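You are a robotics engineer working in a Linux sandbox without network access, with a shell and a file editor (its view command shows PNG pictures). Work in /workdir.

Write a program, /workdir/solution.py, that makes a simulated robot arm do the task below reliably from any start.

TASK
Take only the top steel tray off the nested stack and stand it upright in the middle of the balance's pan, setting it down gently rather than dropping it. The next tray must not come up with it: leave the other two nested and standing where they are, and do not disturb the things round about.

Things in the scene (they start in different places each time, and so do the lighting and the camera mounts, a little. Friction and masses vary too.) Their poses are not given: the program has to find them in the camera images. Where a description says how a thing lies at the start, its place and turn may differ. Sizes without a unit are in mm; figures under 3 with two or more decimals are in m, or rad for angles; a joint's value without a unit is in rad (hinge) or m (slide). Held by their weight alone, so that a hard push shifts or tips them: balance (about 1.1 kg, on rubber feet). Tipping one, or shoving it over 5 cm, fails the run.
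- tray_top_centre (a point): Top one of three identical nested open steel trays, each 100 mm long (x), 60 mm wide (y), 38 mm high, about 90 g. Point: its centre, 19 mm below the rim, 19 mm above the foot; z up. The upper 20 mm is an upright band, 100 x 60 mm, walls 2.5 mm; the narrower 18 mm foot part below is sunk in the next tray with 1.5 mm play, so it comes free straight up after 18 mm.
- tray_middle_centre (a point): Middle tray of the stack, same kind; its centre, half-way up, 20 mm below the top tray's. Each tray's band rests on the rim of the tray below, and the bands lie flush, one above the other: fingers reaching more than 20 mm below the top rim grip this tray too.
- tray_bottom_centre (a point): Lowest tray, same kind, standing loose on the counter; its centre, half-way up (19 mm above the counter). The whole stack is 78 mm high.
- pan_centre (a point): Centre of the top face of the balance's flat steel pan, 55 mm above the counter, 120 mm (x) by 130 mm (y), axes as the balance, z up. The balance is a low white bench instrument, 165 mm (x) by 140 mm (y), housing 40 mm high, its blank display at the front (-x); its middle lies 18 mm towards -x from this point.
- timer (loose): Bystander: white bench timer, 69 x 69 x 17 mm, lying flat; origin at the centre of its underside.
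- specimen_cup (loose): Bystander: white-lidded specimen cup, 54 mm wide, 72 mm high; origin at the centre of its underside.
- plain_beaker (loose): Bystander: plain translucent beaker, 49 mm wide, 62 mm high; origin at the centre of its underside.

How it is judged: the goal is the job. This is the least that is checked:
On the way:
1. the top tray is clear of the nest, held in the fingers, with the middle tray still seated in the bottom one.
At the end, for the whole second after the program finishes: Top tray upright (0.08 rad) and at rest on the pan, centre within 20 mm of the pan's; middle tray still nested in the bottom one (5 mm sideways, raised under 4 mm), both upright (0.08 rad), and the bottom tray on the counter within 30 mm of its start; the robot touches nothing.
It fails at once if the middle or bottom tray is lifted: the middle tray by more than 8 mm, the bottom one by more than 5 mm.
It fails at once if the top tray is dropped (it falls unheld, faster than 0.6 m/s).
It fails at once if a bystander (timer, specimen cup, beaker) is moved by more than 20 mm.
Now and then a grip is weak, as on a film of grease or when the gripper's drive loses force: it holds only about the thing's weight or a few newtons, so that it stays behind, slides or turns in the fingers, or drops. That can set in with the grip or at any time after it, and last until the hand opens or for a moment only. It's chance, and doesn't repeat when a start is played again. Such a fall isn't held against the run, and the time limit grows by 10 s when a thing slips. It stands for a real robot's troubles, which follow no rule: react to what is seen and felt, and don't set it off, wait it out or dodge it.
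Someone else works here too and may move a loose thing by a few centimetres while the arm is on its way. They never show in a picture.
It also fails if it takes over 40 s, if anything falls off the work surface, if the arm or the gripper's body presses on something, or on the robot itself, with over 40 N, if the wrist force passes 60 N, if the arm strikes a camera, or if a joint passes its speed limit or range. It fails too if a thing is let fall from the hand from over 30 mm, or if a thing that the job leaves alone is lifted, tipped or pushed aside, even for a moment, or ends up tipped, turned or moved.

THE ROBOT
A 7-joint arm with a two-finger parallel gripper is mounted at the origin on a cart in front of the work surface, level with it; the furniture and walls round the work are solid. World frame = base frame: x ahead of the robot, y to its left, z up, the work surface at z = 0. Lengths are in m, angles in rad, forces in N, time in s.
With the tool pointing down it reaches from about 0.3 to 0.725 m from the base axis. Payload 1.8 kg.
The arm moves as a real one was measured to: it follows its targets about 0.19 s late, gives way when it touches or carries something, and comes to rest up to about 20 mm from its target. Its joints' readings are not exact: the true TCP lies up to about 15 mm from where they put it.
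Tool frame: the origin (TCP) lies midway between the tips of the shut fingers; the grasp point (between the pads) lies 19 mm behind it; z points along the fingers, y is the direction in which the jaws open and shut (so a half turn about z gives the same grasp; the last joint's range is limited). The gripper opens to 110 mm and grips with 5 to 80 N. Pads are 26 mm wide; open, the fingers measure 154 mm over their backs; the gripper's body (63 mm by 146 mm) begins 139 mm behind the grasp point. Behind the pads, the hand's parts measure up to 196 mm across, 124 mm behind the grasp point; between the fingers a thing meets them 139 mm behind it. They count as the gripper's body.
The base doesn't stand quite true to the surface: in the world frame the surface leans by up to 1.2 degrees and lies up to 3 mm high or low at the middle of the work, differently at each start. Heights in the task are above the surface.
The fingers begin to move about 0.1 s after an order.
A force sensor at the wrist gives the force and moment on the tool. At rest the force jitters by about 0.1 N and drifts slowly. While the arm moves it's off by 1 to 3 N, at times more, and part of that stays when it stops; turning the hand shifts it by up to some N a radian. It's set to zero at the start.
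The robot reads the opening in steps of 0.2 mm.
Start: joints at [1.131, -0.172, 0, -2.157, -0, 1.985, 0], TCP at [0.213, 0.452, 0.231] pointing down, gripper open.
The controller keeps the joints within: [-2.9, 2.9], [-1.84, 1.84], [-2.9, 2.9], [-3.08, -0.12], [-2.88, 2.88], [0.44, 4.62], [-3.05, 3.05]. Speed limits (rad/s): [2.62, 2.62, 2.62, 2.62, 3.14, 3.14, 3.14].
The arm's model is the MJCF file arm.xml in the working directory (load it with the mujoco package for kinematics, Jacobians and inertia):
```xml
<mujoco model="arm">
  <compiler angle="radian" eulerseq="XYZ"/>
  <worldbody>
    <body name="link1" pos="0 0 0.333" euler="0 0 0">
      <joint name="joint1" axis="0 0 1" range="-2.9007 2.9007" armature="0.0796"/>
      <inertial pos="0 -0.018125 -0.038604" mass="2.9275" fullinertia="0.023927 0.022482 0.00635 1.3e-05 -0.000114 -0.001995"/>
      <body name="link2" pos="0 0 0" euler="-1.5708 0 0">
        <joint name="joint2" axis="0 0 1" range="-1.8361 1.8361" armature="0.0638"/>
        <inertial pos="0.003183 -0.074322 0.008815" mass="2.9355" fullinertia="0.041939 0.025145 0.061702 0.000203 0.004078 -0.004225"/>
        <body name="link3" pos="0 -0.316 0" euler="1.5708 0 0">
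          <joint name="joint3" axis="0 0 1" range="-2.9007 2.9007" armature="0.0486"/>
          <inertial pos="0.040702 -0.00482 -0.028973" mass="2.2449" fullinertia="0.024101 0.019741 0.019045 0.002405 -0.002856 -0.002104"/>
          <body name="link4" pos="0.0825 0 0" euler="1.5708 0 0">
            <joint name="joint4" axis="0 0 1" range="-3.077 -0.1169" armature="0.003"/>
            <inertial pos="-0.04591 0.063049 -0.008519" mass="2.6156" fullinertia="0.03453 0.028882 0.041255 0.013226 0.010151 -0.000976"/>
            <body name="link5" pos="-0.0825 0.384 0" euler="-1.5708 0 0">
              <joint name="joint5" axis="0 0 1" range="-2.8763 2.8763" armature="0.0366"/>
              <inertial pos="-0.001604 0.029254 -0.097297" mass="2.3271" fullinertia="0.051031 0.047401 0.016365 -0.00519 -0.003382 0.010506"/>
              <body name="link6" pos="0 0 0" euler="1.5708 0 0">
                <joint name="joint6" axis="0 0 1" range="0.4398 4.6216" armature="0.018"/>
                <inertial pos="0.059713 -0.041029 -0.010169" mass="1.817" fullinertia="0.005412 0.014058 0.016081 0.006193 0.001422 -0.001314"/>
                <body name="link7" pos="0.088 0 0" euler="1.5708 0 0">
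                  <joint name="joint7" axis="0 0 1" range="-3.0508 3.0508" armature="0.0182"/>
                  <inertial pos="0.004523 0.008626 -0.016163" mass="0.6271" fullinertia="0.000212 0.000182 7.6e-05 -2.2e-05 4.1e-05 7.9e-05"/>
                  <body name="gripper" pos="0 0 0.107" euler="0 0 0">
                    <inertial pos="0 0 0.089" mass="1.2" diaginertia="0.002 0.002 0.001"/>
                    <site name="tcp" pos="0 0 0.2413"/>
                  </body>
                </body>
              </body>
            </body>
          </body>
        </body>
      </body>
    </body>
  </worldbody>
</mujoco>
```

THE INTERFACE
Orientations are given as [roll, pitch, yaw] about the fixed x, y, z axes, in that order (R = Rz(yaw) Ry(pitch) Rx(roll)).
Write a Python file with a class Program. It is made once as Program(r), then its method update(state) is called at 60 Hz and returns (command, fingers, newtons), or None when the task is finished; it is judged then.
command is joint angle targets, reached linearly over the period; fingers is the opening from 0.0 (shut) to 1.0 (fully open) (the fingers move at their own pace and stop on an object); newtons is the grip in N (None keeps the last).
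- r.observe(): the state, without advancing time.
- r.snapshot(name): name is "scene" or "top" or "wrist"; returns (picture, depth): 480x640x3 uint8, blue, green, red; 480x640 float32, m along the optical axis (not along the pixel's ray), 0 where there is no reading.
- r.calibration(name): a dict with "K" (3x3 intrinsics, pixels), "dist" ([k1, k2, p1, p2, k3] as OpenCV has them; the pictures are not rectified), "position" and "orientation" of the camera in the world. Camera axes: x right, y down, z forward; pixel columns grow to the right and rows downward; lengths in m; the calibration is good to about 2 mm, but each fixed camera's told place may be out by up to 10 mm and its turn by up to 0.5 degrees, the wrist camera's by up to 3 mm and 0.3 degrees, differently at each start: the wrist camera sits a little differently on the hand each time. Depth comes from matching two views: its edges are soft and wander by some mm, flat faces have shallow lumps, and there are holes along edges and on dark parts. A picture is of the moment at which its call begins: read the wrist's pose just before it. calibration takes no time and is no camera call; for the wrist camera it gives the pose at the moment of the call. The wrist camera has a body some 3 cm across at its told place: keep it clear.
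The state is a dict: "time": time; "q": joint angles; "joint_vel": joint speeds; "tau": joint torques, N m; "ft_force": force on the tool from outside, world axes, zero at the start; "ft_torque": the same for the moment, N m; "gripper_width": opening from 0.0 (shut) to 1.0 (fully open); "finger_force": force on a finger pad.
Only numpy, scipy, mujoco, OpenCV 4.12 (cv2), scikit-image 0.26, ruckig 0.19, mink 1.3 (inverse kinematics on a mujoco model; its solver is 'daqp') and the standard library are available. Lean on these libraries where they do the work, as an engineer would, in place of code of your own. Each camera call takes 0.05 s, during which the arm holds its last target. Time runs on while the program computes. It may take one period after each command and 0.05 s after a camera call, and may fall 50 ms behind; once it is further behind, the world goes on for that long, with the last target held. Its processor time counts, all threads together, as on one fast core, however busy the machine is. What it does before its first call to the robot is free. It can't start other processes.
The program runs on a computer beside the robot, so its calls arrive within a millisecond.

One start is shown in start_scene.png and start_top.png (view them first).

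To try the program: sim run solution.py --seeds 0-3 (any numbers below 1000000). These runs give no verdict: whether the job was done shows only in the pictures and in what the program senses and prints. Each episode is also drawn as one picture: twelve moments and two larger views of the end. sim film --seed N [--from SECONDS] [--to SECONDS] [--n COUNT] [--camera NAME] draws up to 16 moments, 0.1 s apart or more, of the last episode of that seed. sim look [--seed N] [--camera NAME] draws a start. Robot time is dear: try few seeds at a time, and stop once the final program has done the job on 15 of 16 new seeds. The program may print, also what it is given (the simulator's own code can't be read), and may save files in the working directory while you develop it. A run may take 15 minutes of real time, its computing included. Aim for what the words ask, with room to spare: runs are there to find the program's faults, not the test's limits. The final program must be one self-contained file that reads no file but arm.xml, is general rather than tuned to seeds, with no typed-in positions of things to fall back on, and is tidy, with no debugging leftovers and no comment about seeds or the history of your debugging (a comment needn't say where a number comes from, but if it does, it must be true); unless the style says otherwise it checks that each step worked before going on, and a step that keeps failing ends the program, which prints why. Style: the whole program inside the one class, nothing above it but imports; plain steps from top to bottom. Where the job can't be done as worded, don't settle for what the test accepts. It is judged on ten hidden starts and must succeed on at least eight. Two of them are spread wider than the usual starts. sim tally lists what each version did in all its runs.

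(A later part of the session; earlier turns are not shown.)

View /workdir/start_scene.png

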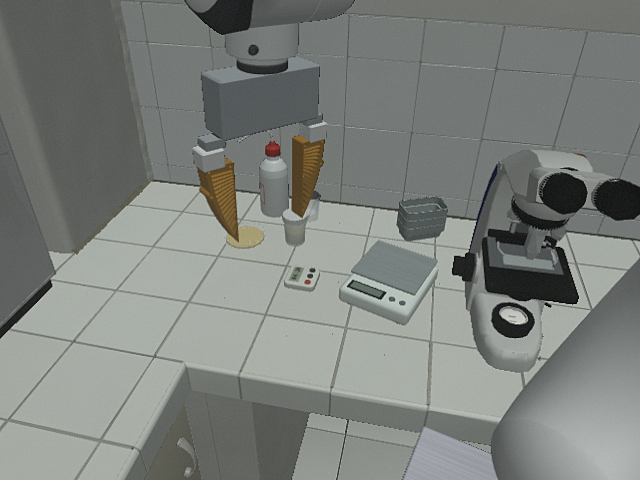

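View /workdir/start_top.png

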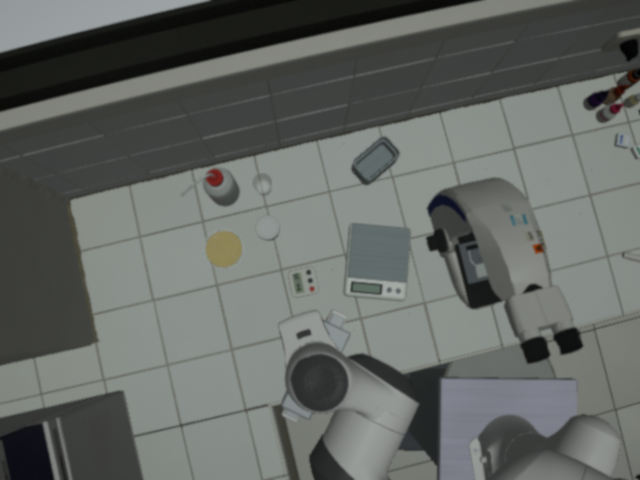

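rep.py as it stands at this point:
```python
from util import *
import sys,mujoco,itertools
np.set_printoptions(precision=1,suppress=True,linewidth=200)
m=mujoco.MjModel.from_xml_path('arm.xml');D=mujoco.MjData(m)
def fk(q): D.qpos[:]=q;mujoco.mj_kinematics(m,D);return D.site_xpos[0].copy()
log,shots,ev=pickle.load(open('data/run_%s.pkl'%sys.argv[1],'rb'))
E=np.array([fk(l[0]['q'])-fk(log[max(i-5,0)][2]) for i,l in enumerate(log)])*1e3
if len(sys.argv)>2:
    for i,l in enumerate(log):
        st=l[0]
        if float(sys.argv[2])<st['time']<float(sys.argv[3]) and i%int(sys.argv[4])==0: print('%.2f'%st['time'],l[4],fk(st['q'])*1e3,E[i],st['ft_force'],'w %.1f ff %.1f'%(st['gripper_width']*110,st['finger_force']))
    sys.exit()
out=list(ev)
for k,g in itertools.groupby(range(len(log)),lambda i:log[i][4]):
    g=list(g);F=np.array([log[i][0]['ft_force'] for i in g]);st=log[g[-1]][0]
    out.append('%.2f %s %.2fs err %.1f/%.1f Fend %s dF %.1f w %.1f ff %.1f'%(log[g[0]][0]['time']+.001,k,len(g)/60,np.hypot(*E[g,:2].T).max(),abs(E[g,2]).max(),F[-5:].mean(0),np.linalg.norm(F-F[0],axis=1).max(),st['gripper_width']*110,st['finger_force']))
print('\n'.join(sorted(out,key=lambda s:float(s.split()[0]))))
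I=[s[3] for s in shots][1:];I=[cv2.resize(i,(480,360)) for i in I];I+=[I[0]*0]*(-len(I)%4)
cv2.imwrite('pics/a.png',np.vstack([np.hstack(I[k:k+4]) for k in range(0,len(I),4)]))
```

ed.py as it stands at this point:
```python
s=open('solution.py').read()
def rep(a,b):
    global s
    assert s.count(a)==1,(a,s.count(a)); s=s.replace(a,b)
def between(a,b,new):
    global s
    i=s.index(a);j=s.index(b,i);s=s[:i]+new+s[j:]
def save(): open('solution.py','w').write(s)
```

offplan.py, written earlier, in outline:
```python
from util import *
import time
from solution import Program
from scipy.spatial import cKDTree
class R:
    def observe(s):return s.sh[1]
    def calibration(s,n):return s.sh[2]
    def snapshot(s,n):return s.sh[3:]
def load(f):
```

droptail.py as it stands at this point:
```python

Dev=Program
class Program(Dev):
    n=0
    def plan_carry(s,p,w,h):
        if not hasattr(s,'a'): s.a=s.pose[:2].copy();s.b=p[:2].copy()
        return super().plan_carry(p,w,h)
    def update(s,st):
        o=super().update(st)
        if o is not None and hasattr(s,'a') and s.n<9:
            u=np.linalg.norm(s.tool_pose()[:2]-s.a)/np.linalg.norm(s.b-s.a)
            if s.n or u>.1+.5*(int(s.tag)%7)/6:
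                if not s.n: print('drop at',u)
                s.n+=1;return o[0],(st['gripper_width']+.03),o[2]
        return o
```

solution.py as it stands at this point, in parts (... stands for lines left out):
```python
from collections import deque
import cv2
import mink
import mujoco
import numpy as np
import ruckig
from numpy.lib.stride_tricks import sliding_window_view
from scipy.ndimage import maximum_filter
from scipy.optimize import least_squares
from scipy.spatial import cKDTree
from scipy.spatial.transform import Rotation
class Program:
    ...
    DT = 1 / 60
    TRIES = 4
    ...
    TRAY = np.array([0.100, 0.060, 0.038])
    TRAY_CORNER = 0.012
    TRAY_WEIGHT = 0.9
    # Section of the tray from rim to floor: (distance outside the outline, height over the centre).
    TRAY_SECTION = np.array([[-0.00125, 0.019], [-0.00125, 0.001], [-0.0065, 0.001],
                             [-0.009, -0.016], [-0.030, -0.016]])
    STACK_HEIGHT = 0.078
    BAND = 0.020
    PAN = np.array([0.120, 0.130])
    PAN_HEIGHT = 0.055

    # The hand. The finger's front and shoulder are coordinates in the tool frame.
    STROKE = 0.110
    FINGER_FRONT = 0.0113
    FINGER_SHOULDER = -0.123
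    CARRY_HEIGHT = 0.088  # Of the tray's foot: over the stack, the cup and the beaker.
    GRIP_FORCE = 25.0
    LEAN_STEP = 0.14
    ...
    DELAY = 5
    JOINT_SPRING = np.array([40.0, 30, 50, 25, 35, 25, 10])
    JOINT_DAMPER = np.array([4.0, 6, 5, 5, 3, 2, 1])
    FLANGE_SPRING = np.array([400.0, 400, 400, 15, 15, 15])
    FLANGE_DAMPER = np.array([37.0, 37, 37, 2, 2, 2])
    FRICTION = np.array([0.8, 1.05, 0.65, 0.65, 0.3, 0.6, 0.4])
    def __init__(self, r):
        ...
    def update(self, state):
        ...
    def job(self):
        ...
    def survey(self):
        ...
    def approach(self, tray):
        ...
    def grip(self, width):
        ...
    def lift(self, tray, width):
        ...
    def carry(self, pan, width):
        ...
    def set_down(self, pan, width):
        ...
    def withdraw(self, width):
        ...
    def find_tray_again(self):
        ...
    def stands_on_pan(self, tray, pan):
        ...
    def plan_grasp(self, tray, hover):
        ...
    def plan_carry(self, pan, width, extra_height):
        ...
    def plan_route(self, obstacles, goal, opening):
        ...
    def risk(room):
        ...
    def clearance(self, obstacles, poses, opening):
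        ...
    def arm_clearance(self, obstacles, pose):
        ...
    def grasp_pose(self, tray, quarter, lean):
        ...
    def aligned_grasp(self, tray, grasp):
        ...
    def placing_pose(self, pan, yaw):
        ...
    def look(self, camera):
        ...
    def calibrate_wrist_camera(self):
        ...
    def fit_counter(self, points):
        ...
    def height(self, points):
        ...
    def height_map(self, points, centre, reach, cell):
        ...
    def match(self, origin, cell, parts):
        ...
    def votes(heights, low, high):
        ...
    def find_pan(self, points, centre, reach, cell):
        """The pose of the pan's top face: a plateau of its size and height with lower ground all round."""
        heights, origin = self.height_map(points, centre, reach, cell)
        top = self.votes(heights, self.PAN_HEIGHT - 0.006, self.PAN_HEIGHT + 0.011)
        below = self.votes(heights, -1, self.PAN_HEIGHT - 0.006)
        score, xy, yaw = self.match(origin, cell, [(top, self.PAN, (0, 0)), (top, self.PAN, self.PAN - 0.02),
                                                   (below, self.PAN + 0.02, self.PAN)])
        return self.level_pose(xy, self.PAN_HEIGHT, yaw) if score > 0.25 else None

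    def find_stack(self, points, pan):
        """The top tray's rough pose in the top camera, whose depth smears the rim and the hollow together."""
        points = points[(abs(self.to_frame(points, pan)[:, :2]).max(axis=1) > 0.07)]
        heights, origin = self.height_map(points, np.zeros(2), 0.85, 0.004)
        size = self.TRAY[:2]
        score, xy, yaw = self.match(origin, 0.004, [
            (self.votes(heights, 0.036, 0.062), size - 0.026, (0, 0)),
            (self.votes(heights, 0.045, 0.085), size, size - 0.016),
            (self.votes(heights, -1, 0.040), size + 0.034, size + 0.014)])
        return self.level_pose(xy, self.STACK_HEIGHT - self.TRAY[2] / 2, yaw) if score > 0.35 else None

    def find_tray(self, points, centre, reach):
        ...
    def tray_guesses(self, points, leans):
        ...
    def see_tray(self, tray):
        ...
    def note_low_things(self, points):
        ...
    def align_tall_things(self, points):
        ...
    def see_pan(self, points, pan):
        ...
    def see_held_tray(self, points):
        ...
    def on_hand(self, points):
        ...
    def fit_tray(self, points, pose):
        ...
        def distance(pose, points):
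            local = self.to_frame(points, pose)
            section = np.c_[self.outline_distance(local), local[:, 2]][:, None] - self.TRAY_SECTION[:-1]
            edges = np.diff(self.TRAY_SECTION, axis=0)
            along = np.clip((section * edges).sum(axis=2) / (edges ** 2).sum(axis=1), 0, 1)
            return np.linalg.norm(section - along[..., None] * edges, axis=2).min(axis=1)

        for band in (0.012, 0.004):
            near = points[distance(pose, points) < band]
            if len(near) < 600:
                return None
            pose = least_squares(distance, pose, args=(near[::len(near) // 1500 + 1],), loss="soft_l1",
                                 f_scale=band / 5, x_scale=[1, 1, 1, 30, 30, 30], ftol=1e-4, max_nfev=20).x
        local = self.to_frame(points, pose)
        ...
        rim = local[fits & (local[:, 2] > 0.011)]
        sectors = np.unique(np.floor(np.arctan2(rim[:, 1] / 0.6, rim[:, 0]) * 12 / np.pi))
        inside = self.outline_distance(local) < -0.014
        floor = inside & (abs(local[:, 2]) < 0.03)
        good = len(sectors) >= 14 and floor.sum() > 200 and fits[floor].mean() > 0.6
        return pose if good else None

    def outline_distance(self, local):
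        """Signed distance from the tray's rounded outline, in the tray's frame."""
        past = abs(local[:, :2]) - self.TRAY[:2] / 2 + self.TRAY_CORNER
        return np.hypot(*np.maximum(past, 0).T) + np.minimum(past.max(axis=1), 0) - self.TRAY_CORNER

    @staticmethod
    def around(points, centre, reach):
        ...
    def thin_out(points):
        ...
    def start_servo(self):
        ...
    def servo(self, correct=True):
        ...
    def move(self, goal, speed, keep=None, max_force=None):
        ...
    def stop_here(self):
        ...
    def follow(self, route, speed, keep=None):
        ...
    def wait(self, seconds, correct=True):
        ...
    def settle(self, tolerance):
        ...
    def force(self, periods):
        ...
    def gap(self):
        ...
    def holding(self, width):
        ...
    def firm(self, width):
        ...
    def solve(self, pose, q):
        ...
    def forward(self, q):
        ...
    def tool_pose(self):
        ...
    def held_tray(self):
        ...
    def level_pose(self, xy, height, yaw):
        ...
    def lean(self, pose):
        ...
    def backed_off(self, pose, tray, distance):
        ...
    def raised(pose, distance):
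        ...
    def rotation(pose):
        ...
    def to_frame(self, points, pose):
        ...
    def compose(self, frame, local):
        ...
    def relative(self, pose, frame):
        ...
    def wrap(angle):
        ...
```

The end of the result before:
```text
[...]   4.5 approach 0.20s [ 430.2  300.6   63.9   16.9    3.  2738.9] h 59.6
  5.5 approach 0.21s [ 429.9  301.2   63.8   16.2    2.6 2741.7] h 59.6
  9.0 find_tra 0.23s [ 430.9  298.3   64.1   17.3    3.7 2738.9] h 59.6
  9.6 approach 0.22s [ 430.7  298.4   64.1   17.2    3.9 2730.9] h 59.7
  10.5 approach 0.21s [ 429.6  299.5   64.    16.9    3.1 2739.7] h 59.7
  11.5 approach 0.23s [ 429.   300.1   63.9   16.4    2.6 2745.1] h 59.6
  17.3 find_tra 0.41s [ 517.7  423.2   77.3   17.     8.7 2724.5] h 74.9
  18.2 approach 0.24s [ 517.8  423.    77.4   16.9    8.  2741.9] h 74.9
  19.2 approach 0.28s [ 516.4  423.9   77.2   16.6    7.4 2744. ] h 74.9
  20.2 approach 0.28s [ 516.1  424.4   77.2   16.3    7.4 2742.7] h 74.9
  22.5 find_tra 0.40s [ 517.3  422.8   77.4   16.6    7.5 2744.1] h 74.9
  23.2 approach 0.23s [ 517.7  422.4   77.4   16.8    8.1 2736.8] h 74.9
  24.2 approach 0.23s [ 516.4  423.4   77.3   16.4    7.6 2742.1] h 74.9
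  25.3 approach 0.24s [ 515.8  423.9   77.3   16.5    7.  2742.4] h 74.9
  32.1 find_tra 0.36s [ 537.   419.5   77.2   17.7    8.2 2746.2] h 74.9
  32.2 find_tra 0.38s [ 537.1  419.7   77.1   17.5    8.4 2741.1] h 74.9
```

```bash
cd /workdir; cat solution.py devtail.py droptail.py | sed 's/u>.1+.5\*(int(s.tag)%7)\/6/u>.1/' > devdrop.py; sim run devdrop.py --seeds 23; sim run devdrop.py --seeds 26-27
```

```text
seed 23: ran (33.71 s, 2.33 s of it while the program computed)
  peaks (forces smoothed over 0.04 s; joint_speed as a share of its limit): {'wrist_N': 5.25, 'joint_speed': 0.56}; upsets: ['balance was moved 27 mm at 2.7 s']
  printed:
    drop at 0.10155418846045369
    The tray slipped out of the fingers.
    The tray does not stand in the middle of the pan: taking it again.
    The tray stands upright 3 mm from the middle of the pan.
    tag 287084
seed 23 drawn, picture: /workdir/pics/film_23_23.png
1 run
seed 26: stopped at 40.00 s: out of time (40.0 s, 4.01 s of it while the program computed)
  peaks (forces smoothed over 0.04 s; joint_speed as a share of its limit): {'wrist_N': 2.35, 'joint_speed': 0.56}
  printed:
    drop at 0.1049622999486076
    The tray slipped out of the fingers.
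    The tray does not stand in the middle of the pan: taking it again.
seed 27: ran (23.32 s, 0.31 s of it while the program computed)
  peaks (forces smoothed over 0.04 s; joint_speed as a share of its limit): {'wrist_N': 2.54, 'joint_speed': 0.41}; upsets: ['balance was moved 32 mm at 2.2 s']
  printed:
    drop at 0.1056378498193144
    The tray slipped out of the fingers.
    The tray stands upright 103 mm from the middle of the pan.
    The tray does not stand in the middle of the pan: taking it again.
    The tray stands upright 8 mm from the middle of the pan.
    tag 283401
seed 26 drawn, picture: /workdir/pics/film_25_26.png
seed 27 drawn, picture: /workdir/pics/film_25_27.png
2 run
```

```bash
cd /workdir; ls -t data | head -3; for t in 287084 283401 $(ls -t data | head -2 | grep -v 283401 | tr -dc 0-9); do echo == $t; python3 rep.py $t | grep -E "grasp|carry \[|lift/|fit|match|set_down|approach/.*move" | tail -n +12 | head -60| cut -c1-175; done
```

View /workdir/pics/film_25_26.png

View /workdir/pics/film_23_23.png

View /workdir/pics/film_25_27.png

```text
run_292556.pkl
run_283401.pkl
run_287084.pkl
== 287084
6.33 lift/wait 0.35s err 0.3/2.3 Fend [-1.6  0.9 -0.6] dF 0.9 w 57.6 ff 25.0
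6.68 lift/move 1.38s err 0.9/1.7 Fend [-1.4  1.2  0.1] dF 2.1 w 57.6 ff 25.0
8.07 lift/wait 0.15s err 0.9/1.7 Fend [-1.6  1.  -0.9] dF 1.1 w 57.6 ff 25.0
8.22   fit (array([ 403.3,  389.8,  114.3,    0.1,   35.6, 2575.5]), 'h 110.4', 'in tool', array([   0.7,   -0.6,    4.8, 3139.7,    0.6,    7.2]))
8.22 carry [ 602.8  345.3  121.7 3145.3   32.1 2581.7] 1
10.97   fit None
10.97   fit (array([ 404.6,  388. ,   40.7,    7.7,   36. , 2589.7]), 'h 39.7', 'in tool', array([  143.8,   -50.9,   114.9, -3137.7,    -3.8,    -8.6]))
10.97   fit None
10.97   fit None
10.97   fit (array([ 483.7,  362.1,   50.7,   -8.1,  880.3, -515.6]), 'h 46.9', 'in tool', array([   62.7,   -30.8,   107.4, -3141.5,  -912.3,  3090.3]))
10.97 grasp [ 490.3  358.5   57.  3147.  -320.3 2630.5] 0.06 1 shift [0. 0. 0.] room 40
10.97 approach/follow/move 1.03s err 1.1/1.6 Fend [-1.1  0.8 -0.2] dF 2.0 w 81.9 ff 0.0
12.47   fit (array([ 402.5,  386. ,   38.5,   17.7,   34.1, 2587.7]), 'h 39.7', 'in tool', array([ 119.9,  -18.6,  109.6, 3138.2, -354.3,   49.4]))
12.47   fit None
12.47   fit None
12.47   fit None
12.47   fit (array([ 481.2,  360.5,   48.5,  -19.4,  894.6, -526.7]), 'h 47.2', 'in tool', array([   46.1,    -2.7,    74.3,  3135.5,  -573.9, -3132.6]))
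12.47 grasp [ 487.9  356.8   54.7 3154.5 -334.7 2625.9] 0.06 1 shift [0. 0. 0.] room 40
12.47 approach/move 0.67s err 2.7/2.5 Fend [-2.9  1.5 -1.3] dF 2.7 w 81.9 ff 0.0
13.95   fit (array([ 402. ,  386.8,   39.3,   16.1,   30.5, 2589.7]), 'h 39.7', 'in tool', array([  93.4,  -14.9,   66.5, 3131.2, -364.6,   45.5]))
13.95   fit None
13.95   fit (array([ 550.6,  292.9,   22.2,  -52.6,    8.6, 2381.3]), 'h 16.4', 'in tool', array([ -78.1,  -24.2,   25.1, 2991.6, -329.7,  265.2]))
13.95 grasp [ 550.3  292.6   29.6 3132.8  227.4  808.5] 0.1 1 shift [0. 0. 0.] room 33
13.95 approach/follow/move 2.03s err 2.9/1.9 Fend [ 0.8 -0.6 -0.3] dF 3.3 w 81.9 ff 0.0
16.31   fit None
16.31   fit None
16.31   fit None
16.31   fit None
16.31   fit (array([ 481.6,  362. ,   50.1,  -21.5,  900. , -524.8]), 'h 47.2', 'in tool', array([   18.5,   -99. ,    50.3, -2825. ,  -831.3,  1074. ]))
16.31 grasp [ 488.3  358.3   56.2 3127.4  340.1 -512.7] 0.06 2 shift [0. 0. 0.] room 40
16.31 approach/follow/move 2.33s err 2.5/1.7 Fend [-1.3 -1.7 -0.1] dF 2.8 w 81.9 ff 0.0
19.12   fit None
19.12   fit None
19.12   fit None
19.12   fit None
19.12   fit (array([ 479.7,  362.3,   48.9,  -35.3,  912.2, -538.1]), 'h 46.3', 'in tool', array([ -46.4,    0.8,   74.2, 3133.8, -573.7,    6.3]))
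19.12 grasp [ 486.5  358.6   54.8 3118.6  352.5 -518.1] 0.06 1 shift [0. 0. 0.] room 40
19.12 approach/move 0.67s err 2.1/2.4 Fend [-2.7 -0.4 -1.8] dF 3.2 w 81.9 ff 0.0
20.38   fit None
20.38   fit None
20.38   fit None
20.38   fit None
20.38   fit (array([ 479.4,  363.3,   49.5,  -39.2,  913.8, -540.6]), 'h 46.4', 'in tool', array([ -20.8,   -0.1,   31.7, 3134.6, -565.5,    2.9]))
20.38 approach/move 0.67s err 1.4/1.4 Fend [-1.7 -1.7 -0.6] dF 1.7 w 81.9 ff 0.0
21.52   fit None
21.52   fit None
21.52   fit None
21.52   fit None
21.52   fit (array([ 479.5,  363.7,   49.8,  -27.6,  913.1, -533.2]), 'h 46.3', 'in tool', array([   -5.2,    -0.2,     8.4, -3134.2,  -559.6,    -4.4]))
22.73 lift/move 0.28s err 1.9/1.0 Fend [-1.7 -0.7 -1.1] dF 1.6 w 57.6 ff 25.0
23.02 lift/wait 0.35s err 2.6/1.4 Fend [-1.9 -1.2 -1.3] dF 0.8 w 57.6 ff 25.0
23.37 lift/move 1.62s err 8.8/3.5 Fend [-1.3 -1.6 -0.6] dF 4.0 w 57.6 ff 25.0
24.98 lift/wait 0.15s err 2.2/0.4 Fend [-1.1 -1.4 -1.1] dF 0.6 w 57.6 ff 25.0
25.13   fit (array([ 495.8,  356.6,  142.9,  -40.5,  941.2, -542.5]), 'h 139.0', 'in tool', array([  -6.4,   -0.4,    8.6, 3137.2, -589.6,    3.8]))
25.13 carry [ 602.1  344.8  123.5 3120.8 -616.7 -528.9] 1
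27.37   fit (array([ 601.8,  345.5,  112.2,  -14.6,  -24.3, -540. ]), 'h 106.5', 'in tool', array([  -6.5,   -0.4,    8.6, 3141.1, -591.8,   -2. ]))
27.37   match 0.28 [641.2 366.5] 2.88
27.37 carry [ 641.4  366.2  126.7 3130.4 -615.9 -138.6] 1
28.48   fit (array([ 641.2,  367.2,  116.2,  -11.2,  -25.3, -144.1]), 'h 107.3', 'in tool', array([  -6.4,   -0.5,    8.6, 3138.4, -591.3,    0.1]))
28.48   match 0.28 [639.1 366.5] 2.88
== 283401
6.62 lift/wait 0.35s err 0.4/3.4 Fend [-0.2  0.6 -1.1] dF 0.9 w 57.6 ff 25.0
6.97 lift/move 1.38s err 0.5/2.0 Fend [ 0.5  0.2 -0. ] dF 1.7 w 57.6 ff 25.0
8.35 lift/wait 0.15s err 0.4/1.8 Fend [-0.  -0.2 -1.1] dF 1.5 w 57.6 ff 25.0
8.50   fit (array([ 473.4,  468.5,  114.6,  -33.8,   -8.2, 1323.2]), 'h 110.4', 'in tool', array([    0.3,    -0.6,     4.8, -3140.8,    -2. ,    -1.3]))
8.50 carry [ 362.4  320.   111.9 3108.2  -12.7 1323.5] 1
11.35   fit (array([ 420.9,  393.7,   78.8,  -55.6,  -33.1, 1364.9]), 'h 76.3', 'in tool', array([  80.8,   34.1,   72.9, 3120.4,   25. ,  -40. ]))
11.35 approach/follow/move 0.83s err 2.9/1.1 Fend [0.2 1.5 0.1] dF 2.3 w 81.9 ff 0.0
11.40   match 0.65 [338.7 331.8] 2.88
11.40 grasp [ 420.7  393.6   83.8 3113.    -9.8 1365. ] 0.06 1 shift [0. 0. 0.] room 40
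12.45   fit (array([ 421.6,  393.8,   78.7,  -53.3,  -29.9, 1373.1]), 'h 76.4', 'in tool', array([  -0.1,   -0.6,   79. , 3118.1,   23.9,   -6.2]))
12.45 grasp [ 421.4  393.8   83.7 3110.4   -8.7 1373.2] 0.06 1 shift [0. 0. 0.] room 40
12.45 approach/move 0.77s err 1.7/2.0 Fend [ 0.3  0.5 -1.1] dF 2.2 w 81.9 ff 0.0
13.43   fit (array([ 420.5,  395. ,   78.6,  -52.2,  -35.9, 1378.7]), 'h 76.4', 'in tool', array([  -0.1,   -1.2,   30.4, 3118.8,   26.5,   -5.2]))
13.43 approach/move 0.87s err 1.3/0.9 Fend [ 0.1  0.2 -0.1] dF 1.3 w 81.9 ff 0.0
14.54   fit (array([ 419.9,  395.4,   78.6,  -53.8,  -34.3, 1374.5]), 'h 76.3', 'in tool', array([  -0.1,   -0.4,    4.8, 3116.5,   23.9,    4.4]))
15.43 lift/move 0.35s err 0.7/2.6 Fend [ 0.2  0.2 -0.8] dF 1.6 w 57.6 ff 25.0
15.78 lift/wait 0.35s err 0.7/2.8 Fend [-0.3  0.2 -1.1] dF 0.8 w 57.6 ff 25.0
16.13 lift/move 1.22s err 0.7/1.7 Fend [ 0.   0.8 -0.1] dF 1.6 w 57.6 ff 25.0
17.35 lift/wait 0.15s err 0.3/0.6 Fend [ 0.2  0.3 -1. ] dF 1.3 w 57.6 ff 25.0
17.50   fit (array([ 419.4,  395.1,  111.4,  -48.5,  -33.5, 1386.3]), 'h 109.2', 'in tool', array([   0. ,   -0.2,    4.8, 3123. ,   24. ,   -7.4]))
17.50 carry [ 362.1  320.5  112.  3129.9   15.  1379.5] 1
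18.72   fit (array([ 361. ,  319.9,  107. ,  -36.2,   -9.1, 1384.3]), 'h 106.8', 'in tool', array([   0. ,   -0.2,    4.8, 3117.3,   23.6,   -4.3]))
18.72   match 0.47 [343.  336.5] 1.31
18.72 set_down/move 0.58s err 3.2/2.5 Fend [-0.6  1.4 -2.2] dF 2.2 w 57.6 ff 25.0
19.35 set_down/settle/wait 0.12s err 0.6/1.4 Fend [-0.3  0.7 -1.3] dF 1.7 w 57.6 ff 25.0
19.47 set_down/move 0.72s err 1.5/1.4 Fend [-0.4  0.1 -1.1] dF 1.4 w 57.6 ff 25.0
20.18 set_down/wait 0.15s err 1.1/1.1 Fend [-0.3  0.3  0.3] dF 4.9 w 57.6 ff 25.0
21.85   fit (array([ 345.8,  334.8,   75.4,  -27.4,   -8.7, 1375.9]), 'h 75.1', 'in tool', array([   1.7,    1.7,   75. , 3121.5,   26.1,    3.3]))
21.90   match 0.56 [339.  331.5] 2.88
== 292556
6.40 lift/wait 0.35s err 0.7/1.7 Fend [ 0.   0.2 -1. ] dF 0.8 w 57.6 ff 25.0
6.75 lift/move 1.38s err 0.6/1.7 Fend [0.2 0.1 0. ] dF 1.8 w 57.6 ff 25.0
8.13 lift/wait 0.15s err 0.4/1.6 Fend [-0.2 -0.  -1. ] dF 1.4 w 57.6 ff 25.0
8.28   fit (array([318.5, 313.3, 109.5, -12.3,  -7.9, -59.6]), 'h 109.2', 'in tool', array([   -0.6,    -0.8,     4.9, -3140.9,    -0.5,    -6.6]))
8.28 carry [ 504.5  374.8  112.5 3129.1   -6.9  -65.8] 1
11.02   fit (array([317.4, 310.4,  39.2, -24. ,   1. ,  33. ]), 'h 39.3', 'in tool', array([-146.4,   58.7,  112.6, 3132.9,   -8.7,  -98.5]))
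11.02   fit None
11.02   fit None
11.02   fit None
11.02   fit None
11.02   fit None
11.02   fit (array([ 390.2,  365.9,   38.8, -102.5, -503.2,  147.3]), 'h 39.1', 'in tool', array([ -77.4,   -1.4,  112.8, 3057.4,  497.2, -204. ]))
11.02 grasp [ 385.9  366.1   46.3 2575.7  452.4 1447.3] 0.1 1 shift [0. 0. 0.] room 40
11.02 approach/follow/move 1.80s err 3.3/1.8 Fend [-0.4 -0.4 -0.1] dF 3.2 w 82.1 ff 0.0
13.53   fit None
13.53   fit (array([ 389.8,  371.1,   45.2, -160.9, -599.5,  169.6]), 'h 41.0', 'in tool', array([   36.5,     2.5,    70.4, -2769.5,    93.5,  1601.9]))
13.53 grasp [ 384.2  371.7   53.2 3008.8  -45.2   84.3] 0.06 1 shift [ 16.4 -12.4   0. ] room 40
13.53 approach/follow/move 1.68s err 2.9/1.8 Fend [-0.2 -0.1 -0.3] dF 2.5 w 81.9 ff 0.0
15.53   fit (array([316.8, 313.2,  40.5, -31.7,  -8. ,  38.5]), 'h 39.4', 'in tool', array([  -33.4,    50. ,    80.1, -3041.7,   -45.5,    38. ]))
15.53   fit None
15.53   fit None
15.53   fit None
15.53   fit (array([ 388.6,  368.3,   43.4,  139.1,  597.3, 3311.5]), 'h 42.1', 'in tool', array([  42.7,    1.3,   74.4, 3118.8, -555.3, 3139.1]))
15.53 grasp [ 383.   368.7   51.4 3026.6  -41.6   96.1] 0.06 1 shift [ 16.4 -12.4   0. ] room 40
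15.53 approach/move 0.70s err 1.6/2.6 Fend [ 0.4 -0.3 -1.3] dF 2.1 w 81.9 ff 0.0
16.68   fit (array([316.2, 313.4,  39.9, -22.3,  -4.9,  39.5]), 'h 39.4', 'in tool', array([  -58.9,    47.4,    34.7, -3050.9,   -43.4,    50.6]))
16.68   fit None
16.68   fit None
16.68   fit None
16.68   fit (array([ 387.9,  369.1,   42.6, -140.3, -590.8,  171.2]), 'h 42.0', 'in tool', array([  17.8,   -1. ,   29.7, 3140.4,  553.2,   -3.5]))
16.68 approach/move 0.77s err 2.4/1.3 Fend [ 0.4  0.2 -0.6] dF 1.5 w 81.9 ff 0.0
18.25   fit (array([316.1, 313.6,  39.7, -27. ,  -3.2,  36.2]), 'h 39.3', 'in tool', array([  -71.6,    48.1,    13.9, -3055.1,   -38.3,    55.2]))
18.25   fit None
18.25   fit None
18.25   fit (array([ 420.1,  421.7,   16.7, -123.1,  -50.6,  633. ]), 'h 16.8', 'in tool', array([  41.4,  -52.1,   29.3, 3136. ,   79.6, -532. ]))
18.25 approach/move 0.72s err 1.5/2.5 Fend [-0.1 -0.   0.6] dF 1.6 w 81.9 ff 0.0
19.42 grasp [ 419.2  422.2   24.1 3192.8  156.7 -929.8] 0.1 1 shift [ 16.4 -12.4   0. ] room 40
19.42 approach/follow/move 1.43s err 1.8/1.6 Fend [ 0.1 -0.2 -0.5] dF 2.0 w 81.9 ff 0.0
20.97   fit None
20.97   fit (array([392.7, 317.9,  17.1,  44.6, -41.8, -95.6]), 'h 16.3', 'in tool', array([  88.5,   83.6,   64.6, 3035.3,  108.6, -850.9]))
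20.97 grasp [ 392.5  317.6   23.3 3186.4   98.   -89.3] 0.06 2 shift [ 16.4 -12.4   0. ] room 40
20.97 approach/follow/move 2.00s err 3.5/0.6 Fend [-0.1 -0.7 -0.1] dF 2.8 w 81.9 ff 0.0
23.32   fit (array([315.5, 310.9,  39.2, -17.7,   3.2,  41.3]), 'h 39.4', 'in tool', array([ -65.7,   13.3,   65.7, 3064.3,   88. , -133.1]))
23.32   fit None
23.32   fit None
23.32   fit None
23.32   fit None
23.32   fit (array([ 385.8,  374.5,   45.5,  773.4, -579.9,    2.5]), 'h 46.4', 'in tool', array([   -2.1,   -56.6,    56.3, -2439.4,   672.2,  -133.5]))
23.32 grasp [ 382.   367.7   51.4 2551.1 -178.1 1691.5] 0.1 1 shift [ 16.4 -12.4   0. ] room 40
23.33 approach/follow/move 2.02s err 2.8/1.9 Fend [ 0.4 -0.4 -0.2] dF 2.0 w 82.1 ff 0.0
25.97   fit (array([310.5, 313.1,  39.1,  -1.9,   0.5,  56.7]), 'h 39.6', 'in tool', array([  -6.6,  -64.9,   24.4, 2918.2, -576.5, 1648.1]))
25.97   fit None
25.97   fit None
25.97   fit None
25.97   fit (array([ 382.9,  368.5,   40.5,  133. ,  588.1, 3312.8]), 'h 41.3', 'in tool', array([   39.1,    -3.3,    73.8, -2887.5,    13.7, -1709.9]))
25.97 grasp [ 378.6  368.7   46.7 2512.3  340.5 1503.4] 0.1 2 shift [ 16.4 -12.4   0. ] room 40
25.97 approach/follow/move 1.73s err 2.6/2.1 Fend [-0.2  1.3 -0.1] dF 2.7 w 82.1 ff 0.0
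28.37   fit None
28.37   fit (array([ 387.8,  371.8,   44.6, -156.1, -593. ,  161.9]), 'h 40.7', 'in tool', array([   24.4,     7. ,    78.2, -2886.6,     0. ,  1582. ]))
28.37 grasp [ 382.2  372.4   52.6 3012.2  -38.4   79.2] 0.06 1 shift [ 16.7 -12.9   0. ] room 40
```

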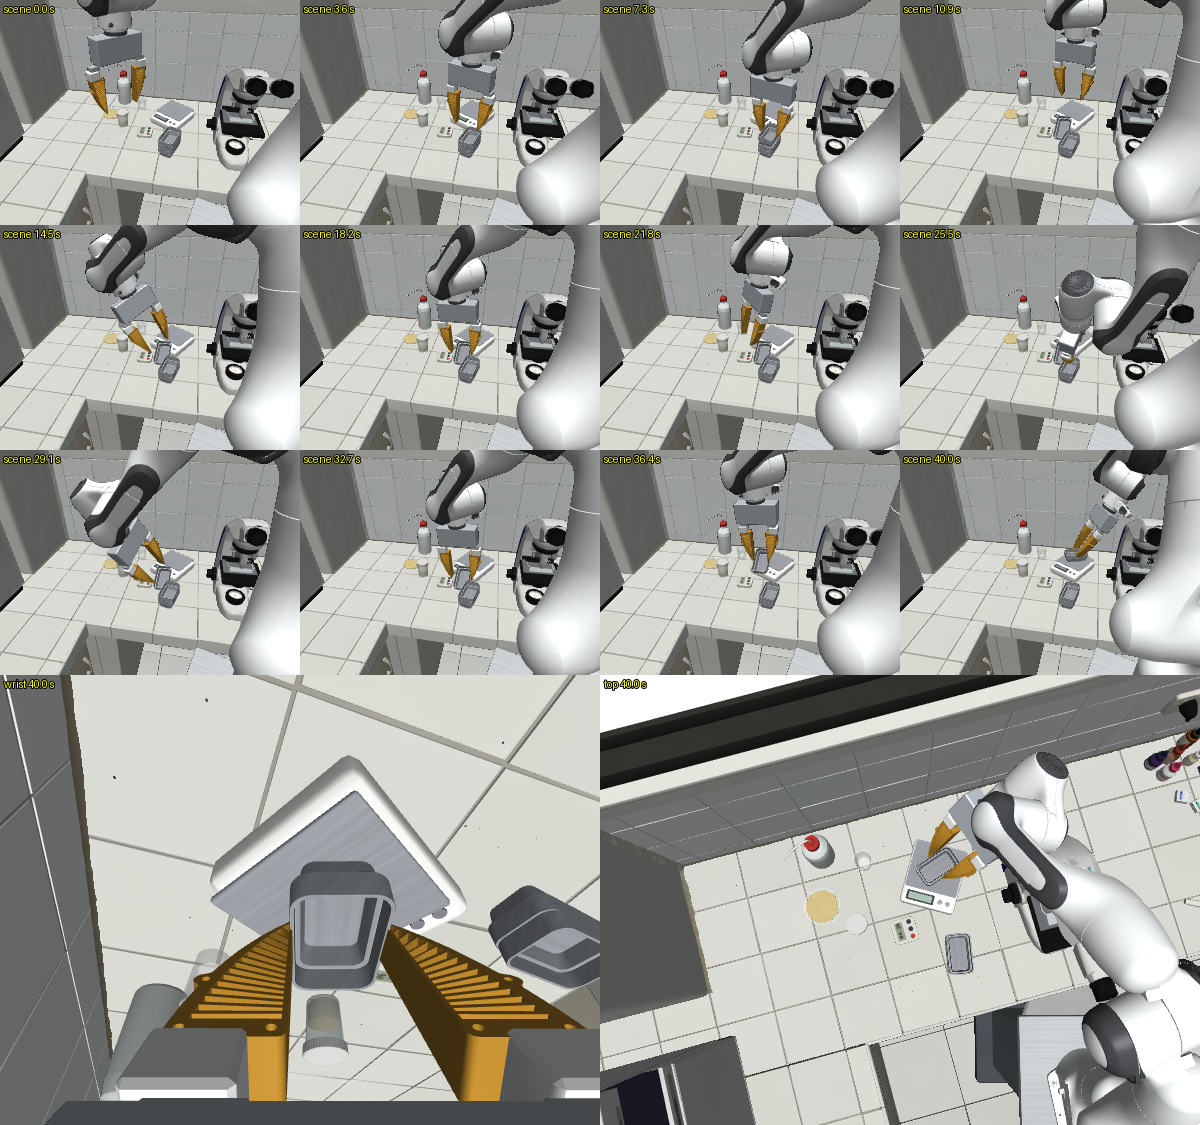

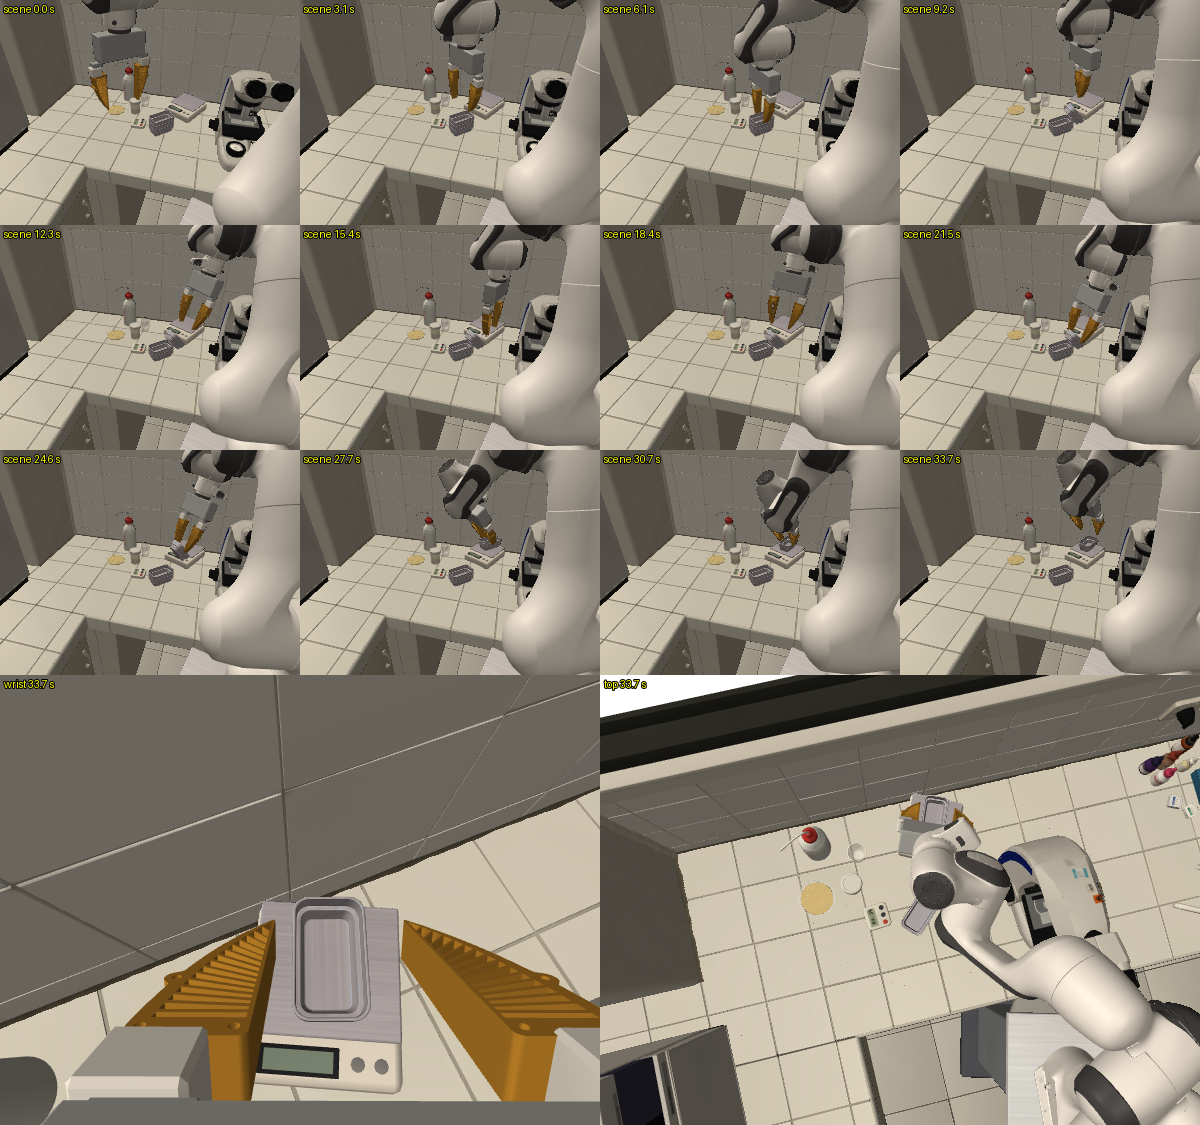

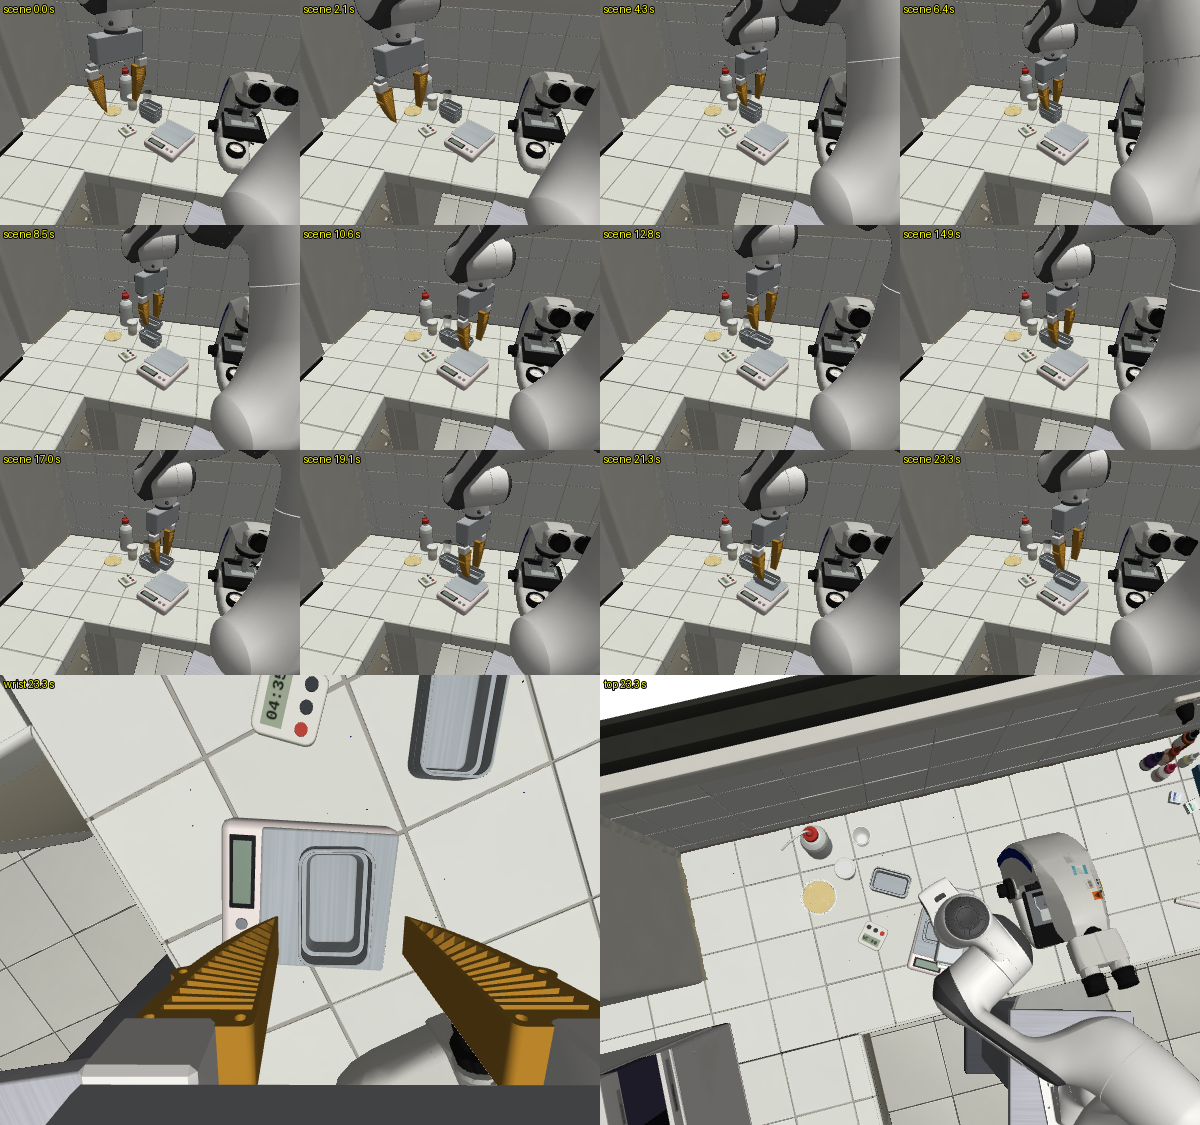

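```bash
cd /workdir; python3 - <<'E'
from ed import *
between("        local = self.to_frame(points, pose)\n        fits","    def outline_distance",'''
        # A true tray shows its floor, and a well-filled rim most of the way round.
        local = self.to_frame(points, pose)
        fits = distance(pose, points) < 0.003
        floor = (self.outline_distance(local) < -0.014) & (abs(local[:, 2]) < 0.03)
        rim = local[fits & (local[:, 2] > 0.011)]
        sectors = np.histogram(np.arctan2(rim[:, 1] / 0.6, rim[:, 0]), 24, (-np.pi, np.pi))[0]
        good = (sectors > 0).sum() >= 14 and floor.sum() > 200 and fits[floor].mean() > 0.6
        self.dbg=(pose,floor.sum(),fits[floor].mean(),np.sort(sectors)) if good else None
        return pose if good else None

''')
between("        top = self.votes(heights, self.PAN_HEIGHT","    def find_stack",'''        top = self.votes(heights, self.PAN_HEIGHT - 0.006, self.PAN_HEIGHT + 0.011)
        below = self.votes(heights, -1, self.PAN_HEIGHT - 0.006)
        housing = self.votes(heights, self.HOUSING_HEIGHT - 0.008, self.HOUSING_HEIGHT + 0.008).clip(0)
        score, xy, yaw = self.match(origin, cell, [
            (top, self.PAN, (0, 0)),
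            (top, self.PAN, self.PAN - 0.02),
            (below, self.PAN + 0.02, self.PAN),
            (housing, self.PAN + [0.07, 0], self.PAN + 0.02)])
        return self.level_pose(xy, self.PAN_HEIGHT, yaw) if score > 0.15 else None

''')
rep('''a plateau of its size and height with lower ground all round."""''','''a plateau with lower ground all round and the housing at one end."""''')
rep("    PAN_HEIGHT = 0.055\n","    PAN_HEIGHT = 0.055\n    HOUSING_HEIGHT = 0.040\n")
save()
E
cat > offreg2.py <<'E'
from offplan import *
import solution
of=Program.fit_tray;om=Program.match
def ft(s,p,g):
    s.dbg=None;r=of(s,p,g)
    if r is not None: d=s.dbg;print('      %s h%.0f floor %d %.2f'%(d[0][:2]*1e3,s.height(r[:3])*1e3,d[1],d[2]),d[3][[2,4,6,8,10,12,16]])
    return r
def mt(s,*a):
    r=om(s,*a);print('      pan %.2f %s %.2f'%(r[0],r[1]*1e3,r[2]));return r
Program.fit_tray=ft;Program.match=mt
for f in sorted(glob.glob('data/run*')):
    print(f);p,r,shots,tray,pan=load(f);log=pickle.load(open(f,'rb'))[0];full=f[9:15] in('287084','292556','315796','302965')
    for sh in shots[2:]:
        ph=[l[4] for l in log if l[0]['time']<sh[1]['time']-1e-6][-1];r.sh=sh
        if ph.startswith('carry'): p.see_pan(p.look('wrist')[0],pan)
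        if not full:continue
        print('  %.1f'%sh[1]['time'],ph)
        pts=p.look('wrist')[0];p.fit_counter(pts)
        if ph.startswith(('lift','carry')):
            p.in_hand=p.relative(tray,tool);p.see_held_tray(pts);continue
        s=p.find_tray(pts[~p.on_hand(pts)],tray[:2] if ph.startswith('appr') else p.tool_pose()[:2],.13 if ph.startswith('appr') else .22)
        if s is not None:
            tray=s;tool=p.tool_pose()
            if abs(p.height(s[:3])-.059)<.006:p.stack=s
E
OMP_NUM_THREADS=1 OPENBLAS_NUM_THREADS=1 python3 offreg2.py
```

```text
data/run_274104.pkl
      pan 0.64 [380.  312.5] 2.88
      pan 0.95 [438.  476.5] 0.52
      pan 0.35 [390.  298.5] 2.88
data/run_283401.pkl
      pan 0.68 [364.  320.5] 2.88
      pan 0.91 [474.  474.5] 1.31
      pan 0.48 [337.3 333.2] 2.88
data/run_286985.pkl
      pan 0.68 [456.  387.1] 0.26
      pan 0.87 [632.7 257.8] 2.49
      pan 0.37 [492.  388.6] 0.26
      pan 0.51 [493.  388.1] 0.26
data/run_287084.pkl
      pan 0.66 [602.  345.1] 3.01
      pan 0.84 [398.  389.1] 2.62
  3.2 approach/settle/wait
      [405.7 389.1] h60 floor 3129 1.00 [38 39 40 48 54 55 63]
  4.1 approach/settle/wait
      [404.2 390.3] h60 floor 4421 1.00 [55 68 69 75 83 89 98]
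  5.2 approach/settle/wait
      [403.7 390.7] h60 floor 5265 1.00 [ 73  83  84  90 104 115 133]
  8.2 lift/wait
      [403.3 389.8] h110 floor 5238 1.00 [  0  13  64  81  87  99 115]
  11.0 find_tray_again/settle/wait
      [404.6 388. ] h40 floor 3553 1.00 [ 0  0  0  0 22 29 41]
      [483.7 362.1] h47 floor 836 0.90 [30 34 40 50 52 58 74]
  12.5 approach/settle/wait
      [402.5 386.1] h40 floor 2662 0.97 [ 0  0 39 44 47 52 60]
      [481.2 360.4] h47 floor 2388 0.97 [31 65 67 69 72 88 99]
  13.9 approach/settle
      [402.  386.8] h40 floor 3624 0.98 [ 0  7 66 67 69 75 92]
      [550.4 292.9] h16 floor 4284 0.79 [0 0 0 0 1 2 6]
  16.3 approach/settle/wait
      [481.5 362. ] h47 floor 3230 0.98 [ 22  30  49  83  91  95 110]
  19.1 approach/settle/wait
      [479.7 362.3] h46 floor 3230 1.00 [ 0 12 21 26 29 34 38]
  20.4 approach/settle
      [478.8 363.4] h47 floor 4365 1.00 [ 0  0  0  6 40 48 61]
  21.5 approach/settle/wait
      [479.5 363.7] h46 floor 5258 1.00 [  4  31  53  70  75  78 114]
  25.1 lift/wait
      [495.8 356.6] h139 floor 5229 1.00 [ 4 11 46 53 64 79 94]
      pan 0.26 [639.8 366.5] 2.88
  27.4 carry/settle/wait
      [601.8 345.5] h104 floor 5228 1.00 [ 4 19 56 60 73 80 97]
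      pan 0.29 [636.1 363.5] 3.01
  28.5 carry/settle/wait
      [641.1 367.1] h109 floor 5219 1.00 [ 4 12 64 70 73 79 95]
  32.1 find_tray_again/settle/wait
      [640.4 365.8] h75 floor 3454 1.00 [32 39 41 45 46 56 64]
  32.3 find_tray_again/settle/wait
      [640.3 365.8] h75 floor 3473 1.00 [31 42 45 48 51 57 69]
data/run_287649.pkl
      pan 0.72 [388.  315.6] 2.88
      pan 0.95 [578.  313.6] 1.57
      pan 0.53 [382.7 338.9] 2.88
data/run_288606.pkl
      pan 0.69 [342. 385.] 2.75
      pan 0.92 [544. 351.] 0.92
      pan 0.38 [352.  381.5] 2.75
data/run_292556.pkl
      pan 0.65 [504.7 374.2] 2.88
      pan 0.91 [302.  319.5] 3.01
  3.3 approach/settle/wait
      [319.4 311.8] h60 floor 3420 1.00 [38 41 44 48 50 51 60]
  4.2 approach/settle/wait
      [319.1 312.6] h59 floor 4290 1.00 [55 68 71 75 77 80 89]
  5.2 approach/settle/wait
      [318.3 313. ] h60 floor 5145 1.00 [ 65  81  88  96 109 115 137]
  8.3 lift/wait
      [318.5 313.3] h109 floor 5130 1.00 [  0  22  68  87  95  98 107]
  11.0 find_tray_again/settle/wait
      [317.4 310.6] h39 floor 1711 0.97 [35 40 41 45 47 47 51]
      [389.7 366.1] h41 floor 547 0.71 [18 26 28 31 36 48 57]
  13.5 approach/settle/wait
      [389.9 371.1] h41 floor 2473 0.95 [ 37  46  48  55  61  86 124]
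  15.5 approach/settle/wait
      [316.8 313.2] h39 floor 2863 0.98 [ 0 38 45 46 50 51 71]
      [388.7 368.4] h42 floor 2377 0.97 [19 27 33 61 64 66 84]
  16.7 approach/settle/wait
      [316.2 313.3] h39 floor 3160 0.96 [  0   0  24  82  86  90 103]
      [388.4 368.9] h41 floor 2459 0.92 [35 42 61 69 74 90 96]
  18.2 approach/settle/wait
      [316.1 313.6] h39 floor 3260 0.96 [  0   0  41  75  83 114 131]
      [420.4 421.5] h17 floor 4546 0.68 [ 0  0  0  1  5  8 66]
  21.0 approach/settle/wait
      [393.4 317.1] h16 floor 4805 0.71 [ 0  0  0  3  7 10 19]
  23.3 approach/settle/wait
      [315.5 311. ] h39 floor 2542 0.97 [42 48 54 60 62 65 74]
      [385.9 374.3] h46 floor 1460 0.60 [ 0  0  0  1  3  9 25]
  26.0 approach/settle
      [310.5 312.9] h40 floor 3006 0.92 [ 0  0  0  1 56 75 95]
      [383.  368.4] h41 floor 3571 1.00 [19 26 30 36 37 42 64]
  28.4 approach/settle/wait
      [388.4 372. ] h41 floor 2721 0.97 [31 36 52 53 60 77 95]
  30.4 approach/settle/wait
      [316.8 313.5] h39 floor 2834 0.97 [ 0 35 44 48 50 52 70]
      [388.9 367.9] h42 floor 2400 0.97 [25 30 46 55 59 65 74]
  31.4 approach/settle/wait
      [316.1 313.7] h39 floor 3047 0.96 [  0   0  18  78  81  93 108]
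      [387.9 368.9] h42 floor 2395 0.97 [ 32  47  50  81  90  97 120]
  32.7 approach/settle/wait
      [316.2 313.3] h39 floor 3253 0.95 [  0   0  31  88 104 105 130]
      [387.6 369.1] h42 floor 2201 0.95 [ 41  45  73  98 110 114 150]
data/run_293603.pkl
      pan 0.57 [254.  357.9] 2.75
      pan 0.93 [482.  319.9] 0.79
      pan 0.37 [266.3 345.7] 2.75
data/run_295587.pkl
      pan 0.66 [610.  288.5] 2.75
      pan 0.84 [396.  372.5] 0.39
      pan 0.39 [628.7 267.8] 2.75
      pan 0.34 [628.7 267.8] 2.75
data/run_297663.pkl
      pan 0.69 [278.  334.8] 0.26
      pan 0.93 [602.  318.8] 1.83
      pan 0.39 [287.  333.8] 0.26
data/run_302965.pkl
      pan 0.71 [294.  303.1] 0.39
      pan 0.87 [586.  389.1] 1.44
  3.8 approach/settle/wait
      [590.1 395.6] h60 floor 3242 1.00 [35 38 39 39 43 44 48]
  4.8 approach/settle/wait
      [589.9 396.4] h60 floor 4377 1.00 [45 58 61 70 73 76 91]
  5.8 approach/settle/wait
      [589.5 397. ] h60 floor 5349 1.00 [ 60  83  83  93 102 105 109]
  8.9 lift/wait
      [588.6 396.4] h110 floor 5361 1.00 [  0   0   0  64  72  80 102]
      pan 0.48 [282.9 328.7] 0.39
  11.1 carry/settle
      [292.5 302.1] h105 floor 5364 1.00 [  0   0   0  80  82  85 109]
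      pan 0.46 [283.1 330.1] 0.39
  12.0 carry/settle/wait
      [283.6 329.5] h107 floor 5354 1.00 [  0   0   0  69  75  87 110]
  15.3 find_tray_again/settle
      [284.6 330.7] h75 floor 3356 1.00 [30 37 40 46 47 51 59]
  15.4 find_tray_again/settle
      [284.7 330.6] h75 floor 3328 1.00 [38 39 47 50 53 54 63]
data/run_315796.pkl
      pan 0.63 [532. 459.] 0.26
      pan 0.96 [372. 331.] 0.00
  3.3 approach/settle/wait
      [387.8 329.7] h59 floor 3422 1.00 [38 42 46 50 54 54 58]
  4.3 approach/settle
      [387.3 330.6] h60 floor 4289 1.00 [49 65 67 67 73 89 92]
  5.3 approach/settle/wait
      [386.8 331.2] h59 floor 5138 1.00 [ 79  84  96  99 104 116 122]
  8.3 lift/wait
      [386.5 331.2] h110 floor 5128 1.00 [  0  25  72  83  89  97 104]
  11.1 find_tray_again/settle/wait
      [371.8 410.3] h19 floor 1572 0.97 [34 35 39 41 43 44 49]
  13.1 approach/settle/wait
      [368.6 412. ] h20 floor 3193 1.00 [31 39 41 48 57 76 84]
  14.7 approach/find_tray_again/settle
      [369.7 411.2] h20 floor 2428 1.00 [25 28 32 41 45 50 56]
  15.7 approach/settle/wait
      [368.5 412.3] h20 floor 3165 1.00 [37 42 47 52 55 70 86]
  16.7 approach/settle/wait
      [368.  413.1] h20 floor 4311 1.00 [ 53  68  72  86  93 116 121]
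  17.8 approach/settle/wait
      [367.5 413.4] h20 floor 5126 1.00 [ 62  86  98 105 115 147 161]
  21.2 lift/wait
      [366.9 413. ] h109 floor 5129 1.00 [  0   0   0  76  92 143 160]
      pan 0.37 [552. 454.] 0.26
  22.6 carry/settle/wait
      [533.1 459.5] h107 floor 5148 1.00 [  0   0   0  65 105 134 157]
  26.6 find_tray_again/settle/wait
      [554.7 452.6] h75 floor 3260 1.00 [34 41 47 49 53 71 83]
  26.6 find_tray_again/settle/wait
      [554.3 452.6] h75 floor 3255 1.00 [30 43 47 50 58 76 82]
data/run_316385.pkl
      pan 0.66 [616.  360.6] 0.13
      pan 0.95 [422.  290.6] 1.18
      pan 0.48 [621.5 350.6] 0.13
data/run_324307.pkl
      pan 0.70 [340.  307.1] 0.26
      pan 0.90 [466.  443.1] 2.62
      pan 0.42 [353.  308.1] 0.26
data/run_329469.pkl
      pan 0.71 [460.  489.6] 2.88
      pan 0.94 [354.  305.6] 2.62
      pan 0.34 [478.  478.2] 2.88
data/run_333401.pkl
      pan 0.70 [450.  359.3] 3.01
      pan 0.88 [650.  273.3] 0.79
      pan 0.30 [465.  343.7] 3.01
data/run_337979.pkl
      pan 0.71 [530.  434.2] 2.88
      pan 0.92 [432.  314.2] 2.62
      pan 0.37 [535.5 420.2] 2.88
```

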